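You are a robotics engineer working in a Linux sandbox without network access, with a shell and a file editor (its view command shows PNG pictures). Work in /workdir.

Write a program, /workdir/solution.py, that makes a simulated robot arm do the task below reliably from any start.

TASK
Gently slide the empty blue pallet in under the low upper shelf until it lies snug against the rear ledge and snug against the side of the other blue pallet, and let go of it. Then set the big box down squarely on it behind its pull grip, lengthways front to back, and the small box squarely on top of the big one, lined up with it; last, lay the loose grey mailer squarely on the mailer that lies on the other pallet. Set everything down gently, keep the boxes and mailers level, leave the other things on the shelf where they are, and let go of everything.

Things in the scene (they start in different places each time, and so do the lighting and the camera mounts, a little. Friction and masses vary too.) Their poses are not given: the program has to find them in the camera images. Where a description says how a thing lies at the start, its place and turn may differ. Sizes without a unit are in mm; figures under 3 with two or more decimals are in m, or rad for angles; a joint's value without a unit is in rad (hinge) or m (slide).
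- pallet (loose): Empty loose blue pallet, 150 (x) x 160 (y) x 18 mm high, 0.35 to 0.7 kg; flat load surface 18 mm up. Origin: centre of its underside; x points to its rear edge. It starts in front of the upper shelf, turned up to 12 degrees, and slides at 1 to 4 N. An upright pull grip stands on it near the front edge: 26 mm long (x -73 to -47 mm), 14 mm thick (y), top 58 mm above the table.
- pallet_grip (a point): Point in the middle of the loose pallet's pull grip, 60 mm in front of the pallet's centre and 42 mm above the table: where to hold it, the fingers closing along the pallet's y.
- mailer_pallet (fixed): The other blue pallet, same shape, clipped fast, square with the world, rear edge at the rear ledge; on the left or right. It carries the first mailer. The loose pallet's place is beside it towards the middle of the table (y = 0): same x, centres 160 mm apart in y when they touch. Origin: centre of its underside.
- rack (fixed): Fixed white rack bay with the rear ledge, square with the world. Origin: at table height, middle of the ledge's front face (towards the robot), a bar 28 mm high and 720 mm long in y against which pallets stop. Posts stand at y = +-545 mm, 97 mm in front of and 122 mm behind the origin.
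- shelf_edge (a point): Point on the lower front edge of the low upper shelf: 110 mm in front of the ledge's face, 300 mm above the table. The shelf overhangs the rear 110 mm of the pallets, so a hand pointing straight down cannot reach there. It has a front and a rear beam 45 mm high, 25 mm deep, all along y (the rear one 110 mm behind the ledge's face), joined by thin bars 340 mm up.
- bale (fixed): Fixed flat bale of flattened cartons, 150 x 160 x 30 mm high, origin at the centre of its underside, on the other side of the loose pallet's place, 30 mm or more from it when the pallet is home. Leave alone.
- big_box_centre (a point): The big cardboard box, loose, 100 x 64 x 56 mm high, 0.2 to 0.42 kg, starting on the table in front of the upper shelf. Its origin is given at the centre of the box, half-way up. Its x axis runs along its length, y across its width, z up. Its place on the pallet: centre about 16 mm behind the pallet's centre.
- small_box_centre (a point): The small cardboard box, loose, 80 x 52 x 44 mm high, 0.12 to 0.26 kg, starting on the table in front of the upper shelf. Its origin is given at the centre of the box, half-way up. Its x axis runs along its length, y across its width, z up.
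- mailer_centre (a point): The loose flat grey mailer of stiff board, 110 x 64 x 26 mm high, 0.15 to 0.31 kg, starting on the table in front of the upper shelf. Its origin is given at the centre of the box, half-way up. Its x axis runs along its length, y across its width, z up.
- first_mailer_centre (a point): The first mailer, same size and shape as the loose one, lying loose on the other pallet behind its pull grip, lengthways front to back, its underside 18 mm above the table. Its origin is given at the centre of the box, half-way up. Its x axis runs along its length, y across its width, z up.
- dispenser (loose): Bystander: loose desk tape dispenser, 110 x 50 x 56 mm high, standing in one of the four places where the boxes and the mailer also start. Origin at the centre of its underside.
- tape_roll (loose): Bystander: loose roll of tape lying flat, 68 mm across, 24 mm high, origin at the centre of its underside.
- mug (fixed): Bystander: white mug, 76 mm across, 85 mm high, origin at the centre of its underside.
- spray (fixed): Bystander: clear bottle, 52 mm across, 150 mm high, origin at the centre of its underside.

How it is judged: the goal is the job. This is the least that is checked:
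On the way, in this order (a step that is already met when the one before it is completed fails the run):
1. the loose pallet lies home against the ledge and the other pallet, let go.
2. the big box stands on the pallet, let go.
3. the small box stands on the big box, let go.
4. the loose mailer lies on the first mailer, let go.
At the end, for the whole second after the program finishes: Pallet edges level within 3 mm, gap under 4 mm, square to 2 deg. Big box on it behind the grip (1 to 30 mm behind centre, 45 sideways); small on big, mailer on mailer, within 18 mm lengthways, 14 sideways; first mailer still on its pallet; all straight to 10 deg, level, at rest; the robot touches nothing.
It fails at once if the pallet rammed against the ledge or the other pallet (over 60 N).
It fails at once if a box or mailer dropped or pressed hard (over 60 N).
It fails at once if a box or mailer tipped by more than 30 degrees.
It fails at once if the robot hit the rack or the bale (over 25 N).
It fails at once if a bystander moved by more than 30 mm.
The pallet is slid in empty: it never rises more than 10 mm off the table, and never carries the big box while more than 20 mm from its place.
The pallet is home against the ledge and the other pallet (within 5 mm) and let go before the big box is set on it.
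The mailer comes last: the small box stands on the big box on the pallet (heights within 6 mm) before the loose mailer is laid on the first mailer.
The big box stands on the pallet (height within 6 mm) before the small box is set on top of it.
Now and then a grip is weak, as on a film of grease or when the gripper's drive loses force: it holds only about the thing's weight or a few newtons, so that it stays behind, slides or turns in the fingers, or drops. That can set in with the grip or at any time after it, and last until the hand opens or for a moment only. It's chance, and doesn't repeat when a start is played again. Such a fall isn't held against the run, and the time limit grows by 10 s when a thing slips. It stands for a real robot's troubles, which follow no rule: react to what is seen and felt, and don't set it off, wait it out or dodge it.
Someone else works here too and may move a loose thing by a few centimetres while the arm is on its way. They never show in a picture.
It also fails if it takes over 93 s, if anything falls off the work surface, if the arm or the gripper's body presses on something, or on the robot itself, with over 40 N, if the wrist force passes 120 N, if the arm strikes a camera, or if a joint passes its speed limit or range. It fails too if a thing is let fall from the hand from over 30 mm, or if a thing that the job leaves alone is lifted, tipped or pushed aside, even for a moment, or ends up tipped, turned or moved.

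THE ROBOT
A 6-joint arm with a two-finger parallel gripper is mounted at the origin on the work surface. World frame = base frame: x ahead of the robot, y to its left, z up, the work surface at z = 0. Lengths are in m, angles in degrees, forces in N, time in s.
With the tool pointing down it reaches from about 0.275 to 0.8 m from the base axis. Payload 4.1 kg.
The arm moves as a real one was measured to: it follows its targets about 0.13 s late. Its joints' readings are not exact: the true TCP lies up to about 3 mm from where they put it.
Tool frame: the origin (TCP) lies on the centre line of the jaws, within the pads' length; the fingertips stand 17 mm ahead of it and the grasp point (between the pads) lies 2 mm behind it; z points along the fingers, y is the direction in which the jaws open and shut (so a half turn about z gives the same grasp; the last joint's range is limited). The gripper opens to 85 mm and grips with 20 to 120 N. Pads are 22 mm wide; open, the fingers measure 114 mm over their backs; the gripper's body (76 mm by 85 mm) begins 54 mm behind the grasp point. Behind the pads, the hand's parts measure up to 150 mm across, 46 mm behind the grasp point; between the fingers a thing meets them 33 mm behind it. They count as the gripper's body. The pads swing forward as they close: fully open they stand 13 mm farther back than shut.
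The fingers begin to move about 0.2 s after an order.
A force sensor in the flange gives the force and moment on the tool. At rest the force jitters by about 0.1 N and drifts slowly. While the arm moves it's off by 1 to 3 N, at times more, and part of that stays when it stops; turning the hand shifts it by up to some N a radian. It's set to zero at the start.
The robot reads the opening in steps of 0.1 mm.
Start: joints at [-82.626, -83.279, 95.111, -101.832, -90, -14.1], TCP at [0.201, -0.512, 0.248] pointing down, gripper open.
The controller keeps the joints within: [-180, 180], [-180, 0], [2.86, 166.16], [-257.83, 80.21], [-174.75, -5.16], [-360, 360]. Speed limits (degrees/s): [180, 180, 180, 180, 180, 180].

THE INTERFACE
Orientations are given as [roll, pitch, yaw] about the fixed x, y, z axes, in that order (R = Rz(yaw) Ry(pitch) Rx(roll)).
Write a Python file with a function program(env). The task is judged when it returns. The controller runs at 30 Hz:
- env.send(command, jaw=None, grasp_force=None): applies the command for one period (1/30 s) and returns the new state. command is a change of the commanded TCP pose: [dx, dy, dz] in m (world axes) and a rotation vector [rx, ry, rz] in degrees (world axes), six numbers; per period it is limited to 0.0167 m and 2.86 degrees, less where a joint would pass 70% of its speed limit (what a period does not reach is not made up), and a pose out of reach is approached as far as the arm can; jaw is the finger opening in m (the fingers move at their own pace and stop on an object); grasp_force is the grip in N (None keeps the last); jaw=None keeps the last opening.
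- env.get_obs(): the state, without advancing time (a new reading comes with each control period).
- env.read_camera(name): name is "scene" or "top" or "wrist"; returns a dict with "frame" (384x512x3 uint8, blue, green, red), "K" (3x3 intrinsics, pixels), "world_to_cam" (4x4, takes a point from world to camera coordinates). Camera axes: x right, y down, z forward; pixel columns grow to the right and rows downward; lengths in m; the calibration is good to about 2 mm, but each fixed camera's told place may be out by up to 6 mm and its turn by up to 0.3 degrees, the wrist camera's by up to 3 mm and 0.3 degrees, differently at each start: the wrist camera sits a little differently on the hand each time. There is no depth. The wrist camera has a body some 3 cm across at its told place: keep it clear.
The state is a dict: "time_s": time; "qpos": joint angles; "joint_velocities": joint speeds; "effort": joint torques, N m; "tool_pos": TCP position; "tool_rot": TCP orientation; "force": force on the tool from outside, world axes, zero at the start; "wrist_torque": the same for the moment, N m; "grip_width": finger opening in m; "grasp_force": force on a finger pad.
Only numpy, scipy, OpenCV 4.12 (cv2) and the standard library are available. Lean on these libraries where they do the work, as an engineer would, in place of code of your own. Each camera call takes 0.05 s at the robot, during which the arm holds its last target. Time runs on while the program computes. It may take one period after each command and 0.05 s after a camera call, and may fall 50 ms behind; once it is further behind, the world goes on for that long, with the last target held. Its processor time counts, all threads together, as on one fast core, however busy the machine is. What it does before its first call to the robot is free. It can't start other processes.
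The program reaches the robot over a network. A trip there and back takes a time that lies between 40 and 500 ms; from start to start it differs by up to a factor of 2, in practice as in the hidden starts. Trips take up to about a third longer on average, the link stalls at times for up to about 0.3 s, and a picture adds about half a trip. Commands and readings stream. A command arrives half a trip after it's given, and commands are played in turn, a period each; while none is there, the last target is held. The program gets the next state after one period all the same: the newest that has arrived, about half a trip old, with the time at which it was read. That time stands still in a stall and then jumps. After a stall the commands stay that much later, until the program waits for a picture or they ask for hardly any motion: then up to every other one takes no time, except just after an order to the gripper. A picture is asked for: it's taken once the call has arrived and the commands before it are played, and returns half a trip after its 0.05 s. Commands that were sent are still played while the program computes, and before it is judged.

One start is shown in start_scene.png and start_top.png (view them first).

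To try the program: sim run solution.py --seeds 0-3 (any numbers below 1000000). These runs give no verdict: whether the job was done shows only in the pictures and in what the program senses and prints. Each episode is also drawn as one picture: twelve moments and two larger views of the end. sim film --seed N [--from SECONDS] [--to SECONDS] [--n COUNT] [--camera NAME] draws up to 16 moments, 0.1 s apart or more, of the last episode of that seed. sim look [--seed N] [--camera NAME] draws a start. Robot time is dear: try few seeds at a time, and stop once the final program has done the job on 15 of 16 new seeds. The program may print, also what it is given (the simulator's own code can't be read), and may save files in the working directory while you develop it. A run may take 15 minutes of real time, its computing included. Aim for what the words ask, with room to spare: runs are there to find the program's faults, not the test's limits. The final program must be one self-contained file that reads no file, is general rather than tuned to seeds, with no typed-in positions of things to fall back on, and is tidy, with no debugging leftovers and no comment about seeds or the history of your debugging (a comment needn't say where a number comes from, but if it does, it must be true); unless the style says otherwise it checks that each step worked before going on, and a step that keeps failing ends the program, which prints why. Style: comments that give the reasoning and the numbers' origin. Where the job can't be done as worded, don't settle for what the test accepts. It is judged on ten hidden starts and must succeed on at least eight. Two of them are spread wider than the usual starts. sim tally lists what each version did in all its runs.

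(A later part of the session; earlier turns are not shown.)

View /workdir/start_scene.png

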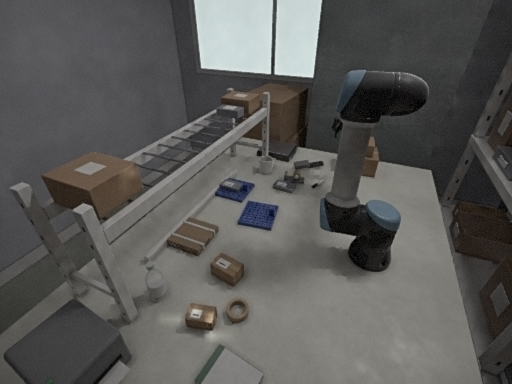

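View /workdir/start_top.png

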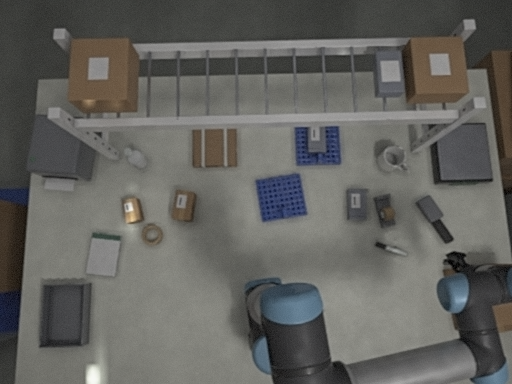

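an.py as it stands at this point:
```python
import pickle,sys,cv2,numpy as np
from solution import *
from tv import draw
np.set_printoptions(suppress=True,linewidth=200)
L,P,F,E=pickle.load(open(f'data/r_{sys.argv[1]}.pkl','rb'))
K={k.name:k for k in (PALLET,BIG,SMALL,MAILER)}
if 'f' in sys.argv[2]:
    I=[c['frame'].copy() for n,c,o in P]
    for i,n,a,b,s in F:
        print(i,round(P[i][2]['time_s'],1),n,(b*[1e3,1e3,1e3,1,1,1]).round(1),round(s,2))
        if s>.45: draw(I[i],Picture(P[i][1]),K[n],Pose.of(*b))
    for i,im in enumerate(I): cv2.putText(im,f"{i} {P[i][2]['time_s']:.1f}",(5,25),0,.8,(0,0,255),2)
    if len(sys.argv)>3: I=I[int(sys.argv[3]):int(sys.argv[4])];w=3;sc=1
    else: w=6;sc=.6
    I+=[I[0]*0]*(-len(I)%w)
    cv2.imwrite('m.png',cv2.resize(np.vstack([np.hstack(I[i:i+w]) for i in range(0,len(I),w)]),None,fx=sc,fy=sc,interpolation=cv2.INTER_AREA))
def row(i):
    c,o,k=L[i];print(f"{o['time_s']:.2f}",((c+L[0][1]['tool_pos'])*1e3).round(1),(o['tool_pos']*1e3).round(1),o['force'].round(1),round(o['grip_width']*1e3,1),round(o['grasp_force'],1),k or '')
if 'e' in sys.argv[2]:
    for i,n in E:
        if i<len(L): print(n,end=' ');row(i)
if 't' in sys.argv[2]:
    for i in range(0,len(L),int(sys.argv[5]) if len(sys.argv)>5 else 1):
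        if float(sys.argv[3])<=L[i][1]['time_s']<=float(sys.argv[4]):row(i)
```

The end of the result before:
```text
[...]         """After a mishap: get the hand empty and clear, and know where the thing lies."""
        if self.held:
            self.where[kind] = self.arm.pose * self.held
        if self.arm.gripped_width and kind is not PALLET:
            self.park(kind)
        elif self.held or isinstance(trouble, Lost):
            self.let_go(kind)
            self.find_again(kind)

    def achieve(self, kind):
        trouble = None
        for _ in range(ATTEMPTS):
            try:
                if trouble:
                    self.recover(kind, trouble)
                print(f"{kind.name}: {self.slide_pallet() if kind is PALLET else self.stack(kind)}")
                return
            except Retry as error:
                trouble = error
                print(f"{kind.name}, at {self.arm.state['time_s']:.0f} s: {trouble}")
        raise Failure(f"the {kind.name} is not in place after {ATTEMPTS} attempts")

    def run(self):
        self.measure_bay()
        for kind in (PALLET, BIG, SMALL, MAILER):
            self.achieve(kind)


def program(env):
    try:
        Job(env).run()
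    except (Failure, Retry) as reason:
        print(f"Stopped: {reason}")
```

```bash
cd /workdir; python3 an.py 103921 e | grep -m3 -A1 touch | head -3; python3 an.py 103921 t 11.5 15.5 2; sed -n 412,535p solution.py
```

```text
touch 11.91 [597.2 -23.2  43.7] [597.2 -22.8  44. ] [2.2 1.8 5. ] 13.6 26.9 
touch 13.07 [597.2 -26.5  43.7] [597.4 -26.   44. ] [5.  6.4 3.8] 13.6 26.6 
open 13.93 [597.9 -26.5  43.7] [598.2 -26.1  44. ] [5.7 6.2 3.4] 13.6 26.3 {'jaw': 0.055}
11.51 [597.1 -23.   43.7] [590.1 -15.7  44. ] [2.2 2.5 4.7] 13.6 26.9 
11.57 [597.2 -23.1  43.7] [591.6 -17.2  44. ] [2.4 2.3 4.2] 13.6 26.9 
11.64 [597.2 -23.1  43.7] [593.3 -18.9  44. ] [2.7 1.9 4. ] 13.6 26.9 
11.70 [597.2 -23.1  43.7] [594.7 -20.4  44. ] [2.2 1.9 4.9] 13.6 26.9 
11.78 [597.2 -23.1  43.7] [596.1 -21.8  44. ] [2.4 1.9 5.1] 13.6 26.9 
11.84 [597.2 -23.1  43.7] [596.8 -22.5  44. ] [2.3 2.2 4.9] 13.6 26.9 
11.91 [597.2 -23.2  43.7] [597.2 -22.8  44. ] [2.2 1.8 5. ] 13.6 26.9 
11.97 [597.2 -23.6  43.7] [597.3 -22.9  44. ] [2.1 1.9 5. ] 13.6 26.9 
12.04 [597.2 -23.9  43.7] [597.3 -23.   44. ] [3.  2.6 3.9] 13.6 26.9 
12.11 [597.2 -24.2  43.7] [597.3 -23.2  44. ] [3.5 2.9 3.9] 13.6 26.8 
12.18 [597.2 -24.6  43.7] [597.4 -23.5  44. ] [3.3 2.6 3.9] 13.6 26.8 
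12.24 [597.2 -24.9  43.7] [597.4 -23.8  44. ] [3.7 2.6 3.9] 13.6 26.8 
12.31 [597.2 -25.2  43.7] [597.4 -24.1  44. ] [4.3 3.  4.1] 13.6 26.8 
12.38 [597.2 -25.6  43.7] [597.4 -24.5  44. ] [4.5 2.5 4.6] 13.6 26.8 
12.44 [597.2 -25.9  43.7] [597.4 -24.8  44. ] [4.3 2.7 4. ] 13.6 26.8 
12.51 [597.2 -26.2  43.7] [597.4 -25.1  44. ] [4.2 2.6 4. ] 13.6 26.8 
12.57 [597.2 -26.6  43.7] [597.4 -25.5  44. ] [4.3 2.9 3.9] 13.6 26.8 
12.64 [597.2 -26.9  43.7] [597.4 -25.8  44. ] [4.3 2.8 4. ] 13.6 26.8 
12.71 [597.2 -27.2  43.7] [597.4 -26.   44. ] [3.8 5.4 4.6] 13.6 26.9 
12.78 [597.2 -27.6  43.7] [597.4 -26.1  44. ] [4.1 8.1 4.9] 13.6 27.0 
12.84 [597.2 -26.5  43.7] [597.4 -26.2  44. ] [ 3.8 10.5  5.5] 13.6 27.0 
12.91 [597.2 -26.5  43.7] [597.4 -26.2  44. ] [ 3.7 12.7  5.8] 13.6 27.1 
12.97 [597.2 -26.5  43.7] [597.4 -26.1  44. ] [5.2 8.  4. ] 13.6 26.7 
13.04 [597.2 -26.5  43.7] [597.4 -26.   44. ] [5.2 6.5 3.6] 13.6 26.6 
13.11 [597.3 -26.5  43.7] [597.4 -26.   44. ] [5.1 5.9 3.7] 13.6 26.6 
13.17 [597.4 -26.5  43.7] [597.4 -26.   44. ] [4.7 6.  3.9] 13.6 26.7 
13.24 [597.6 -26.5  43.7] [597.4 -26.   44. ] [3.2 6.  5.2] 13.6 27.0 
13.30 [597.7 -26.5  43.7] [597.5 -26.   44. ] [2.9 6.4 5.5] 13.6 26.9 
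13.36 [597.8 -26.5  43.7] [597.6 -26.   44. ] [1.8 6.3 6. ] 13.6 27.0 
13.44 [598.  -26.5  43.7] [597.7 -26.   44. ] [0.7 6.5 6.8] 13.6 27.0 
13.49 [598.1 -26.5  43.7] [597.8 -26.   44. ] [0.5 6.  6.5] 13.6 27.0 
13.57 [598.2 -26.5  43.7] [598. -26.  44.] [-0.3  6.7  7.5] 13.6 27.1 
13.63 [598.4 -26.5  43.7] [598.1 -26.   44. ] [-0.3  6.5  7.5] 13.6 27.1 
13.71 [597.9 -26.5  43.7] [598.2 -26.   44. ] [-0.5  6.5  7.3] 13.6 27.1 
13.78 [597.9 -26.5  43.7] [598.4 -26.   44. ] [-0.8  6.7  7.5] 13.6 27.1 
13.84 [597.9 -26.5  43.7] [598.3 -26.   44. ] [4.4 6.7 3.7] 13.6 26.3 
13.89 [597.9 -26.5  43.7] [598.3 -26.1  44. ] [5.3 6.2 3.4] 13.6 26.3 
13.97 [597.9 -26.5  43.7] [598.2 -26.1  44. ] [5.9 5.8 3. ] 13.6 26.3 
14.04 [597.9 -26.5  43.7] [598.2 -26.1  44. ] [5.9 6.2 3.2] 13.6 26.3 
14.09 [597.9 -26.5  43.7] [598.2 -26.1  44. ] [5.6 6.3 2.8] 13.6 26.3 
14.18 [597.9 -26.5  43.7] [598.2 -26.1  44. ] [6.2 6.2 2.9] 13.6 26.3 
14.24 [597.9 -26.5  43.7] [598.  -26.4  43.8] [4.4 1.2 0.2] 21.9 0.0 
14.30 [597.9 -26.5  43.7] [597.9 -26.5  43.7] [4.1 1.1 1.1] 30.6 0.0 
14.38 [597.9 -26.5  43.7] [597.9 -26.5  43.7] [4.2 1.1 0.5] 41.9 0.0 
14.44 [597.9 -26.5  43.7] [597.9 -26.5  43.7] [4.4 1.  0.1] 51.8 0.0 
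14.51 [597.9 -26.5  43.9] [597.9 -26.5  43.7] [4.4 1.2 0.3] 54.9 0.0 
14.57 [597.1 -26.5  46. ] [597.9 -26.5  43.7] [4.4 1.3 0.5] 55.1 0.0 
14.63 [594.5 -26.5  53.2] [597.9 -26.5  43.8] [4.8 1.2 0.1] 55.1 0.0 
14.71 [589.7 -26.6  66.3] [597.3 -26.5  45. ] [ 4.8  0.1 -0.8] 55.1 0.0 
14.75 [584.5 -28.4  81.7] [596.4 -26.5  47.2] [ 5.1  1.  -1.9] 55.1 0.0 
14.84 [581.5 -35.1  93.7] [592.2 -26.6  58.3] [ 3.   0.6 -2.3] 55.1 0.0 
14.90 [581.7 -48.1 100.6] [589.8 -26.9  67.1] [3.3 0.3 1. ] 55.1 0.0 
14.97 [583.9 -65.2 104.1] [586.8 -27.9  75.2] [ 4.7  1.9 -0.7] 55.1 0.0 
15.04 [586.6 -82.8 106.6] [583.7 -32.7  86.7] [3.6 2.1 1.7] 55.1 0.0 
15.11 [588.7 -96.8 108.5] [582.8 -42.2  95.3] [ 4.2  3.6 -0. ] 55.1 0.0 
15.18 [ 590.  -104.7  109.6] [583.7 -56.2 101. ] [ 4.6  2.  -1.1] 55.1 0.0 
15.24 [ 590.3 -107.2  110. ] [585.7 -72.3 104.6] [3.8 1.  0. ] 55.1 0.0 
15.31 [ 590.4 -107.4  110. ] [587.7 -87.1 107.1] [ 4.   0.8 -0.9] 55.1 0.0 
15.38 [ 590.4 -107.4  110. ] [589.1 -98.  108.7] [ 4.3  0.3 -0.3] 55.1 0.0 
15.44 [ 590.4 -107.4  110. ] [ 589.9 -103.9  109.5] [4.  0.3 1.3] 55.1 0.0 
15.50 [ 590.4 -107.4  110. ] [ 590.2 -106.1  109.8] [4.1 1.1 1.2] 55.1 0.0 
        """Creep along `direction` until something resists. Returns whether anything did.

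        The target never leads the reading by more than a third of a second's travel, so a
        stalled link cannot add to the push."""
        start, origin, force = self.target, self.pose.p, self.state["force"]
        travel = 0.0
        for _ in range(int(RATE * (1.5 * reach / speed + 1))):
            reached = (self.pose.p - origin) @ direction
            if (force - self.state["force"]) @ direction > TOUCH:
                self.fall_back(start + reached * direction)
                self.wait(0.2)
                return True
            if reached > 0.9 * reach:
                break
            travel = max(travel, min(travel + speed / RATE, reached + speed / 3, reach))
            self.step(start + travel * direction)
        return False

    def wait(self, seconds):
        for _ in range(round(seconds * RATE)):
            self.step()

    def open(self, width, wait=True):
        self.gripped_width = None
        self.step(jaw=width)
        deadline = self.state["time_s"] + 2
        while wait and self.state["grip_width"] < width - 0.002 and self.state["time_s"] < deadline:
            self.step()

    def grip(self, width):
        """Close on a thing of this width, and check that the fingers stopped on it."""
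        # Not shut further than needed to notice a loss: closing pads swing towards the table.
        self.step(jaw=max(0.0, width - 0.016), grasp_force=GRIP_FORCE)
        begun = self.state["time_s"]
        widths = [self.state["grip_width"]]
        while self.state["time_s"] < begun + 2.5:
            self.step()
            widths.append(self.state["grip_width"])
            if widths[-1] < width + 0.004 and np.ptp(widths[-5:]) < 0.0003:
                break
        if abs(widths[-1] - width) > 0.004:
            raise Lost(f"the fingers closed to {1000 * widths[-1]:.0f} mm, not on its sides")
        self.gripped_width = widths[-1]

    def look(self):
        shot = self.env.read_camera("wrist")
        self.state = self.env.get_obs()
        return Picture(shot, from_wrist=True)


def fold(hand):
    """Distance from the shoulder to the first wrist joint, which a tilted hand near the base
    makes small. The lengths are a UR5e's; they reproduce the start pose given in the task."""
    back = hand.R.apply(Z)
    centre = hand.p + 0.256 * back
    heading = np.arctan2(centre[1], centre[0]) - np.arcsin(min(1, 0.1333 / np.hypot(*centre[:2])))
    side = np.array([-np.sin(heading), np.cos(heading), 0])
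    link = np.cross(back, side)
    return np.linalg.norm(centre - 0.1333 * side + 0.0997 * link / np.linalg.norm(link) - 0.1625 * Z)


# ---------------------------------------------------------------------------- the job

# The hand is tilted forwards to reach under the shelf: 38 degrees leaves about 25 mm between
# wrist and beam with the small box in hand. The pallet's grip stays in front of the shelf.
BOX_TILTS, PALLET_TILTS = (38, 34, 15), (25, 18)
# The TCP's depth below a thing's top: the finger links stay clear of a box's top, and the
# fingertips (15 mm below the TCP) stay 5 mm clear of the table beside the mailer.
GRIP_DEPTH = {BIG: 0.011, SMALL: 0.011, MAILER: 0.005}
PALLET_GRIP = (-0.060, 0.0, 0.044 - DECK)  # 2 mm over the given point: tips clear of the deck
BEHIND_CENTRE = 0.015    # 12 mm from the pull grip, 10 mm from the ledge
LANE_GAP = 0.012         # from the fixed pallet while sliding in; the bale is 30 mm or more off
CLEARANCE = 0.013        # of a carried thing over whatever it passes
STAND_OFF = 0.145        # from this far in front, the carried thing does not hide its place
MIN_FOLD = 0.14          # m: the elbow is then 5 degrees from its limit
MAX_TILT = 52            # beyond it the wrist's housings near the table
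ATTEMPTS = 5


def opening(kind):
    """Only 7 mm a side to spare round a box or the mailer, as a neighbour may stand close."""
    return 0.055 if kind is PALLET else kind.size[1] + 0.014


class Job:
    def __init__(self, env):
        self.arm = Arm(env)
        self.fixed, self.where = survey(Picture(env.read_camera("top")))
        self.inward = -np.sign(self.fixed.p[1])  # from the fixed pallet to the loose one's place
        self.first_mailer = self.fixed + (BEHIND_CENTRE, 0, MAILER.size[2])
        self.side_error = 0.0  # the wrist camera's, along the jaws
        self.held = None       # the gripped thing's pose in the hand, as the camera sees it

    # ---- geometry

    @property
    def home(self):
        """The loose pallet's place. The fixed pallet's measured yaw is camera error: it is
        kept, as the loose one is measured with the same, but must not shift the place."""
        return self.fixed + self.inward * PALLET.size[1] * Y

    @property
    def front(self):
        """x of the pallets' front edge."""
        return self.fixed.p[0] - PALLET.size[0] / 2

    def has_room(self, hand):
        """Whether the arm can take this pose, and hand and camera stay 10 mm off the shelf."""
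        edge = (self.front + PALLET.size[0] - 0.110, 0.300)
        points = hand.apply([(0.067, 0, 0.126)] + [(0, 0, s) for s in np.arange(0.1, 0.31, 0.02)])
        radii = np.r_[0.021, np.full(len(points) - 1, 0.043)]  # camera, then hand and wrist
        gaps = np.linalg.norm(np.maximum(edge - points[:, ::2], 0), axis=1) - radii
        return gaps.min() > 0.010 and fold(hand) > MIN_FOLD and hand.lean < MAX_TILT

    def plan_grip(self, kind, pose):
        """The hand's pose for gripping, and the way back from it (a unit vector)."""
        if kind is PALLET:
            grips = [Pose.of(*PALLET_GRIP, pitch=-tilt) for tilt in PALLET_TILTS]
        else:
            grips = [Pose.of(z=-GRIP_DEPTH[kind], pitch=-tilt) for tilt in BOX_TILTS]
            # One that lies nose down under the shelf needs more tilt, for which the finger
            # links only have room near its front end.
            grips.append(Pose.of(0.028 - kind.size[0] / 2, z=-GRIP_DEPTH[kind], pitch=-49))
        # Coming in 22 degrees off the vertical keeps the thing in view between the fingers;
```

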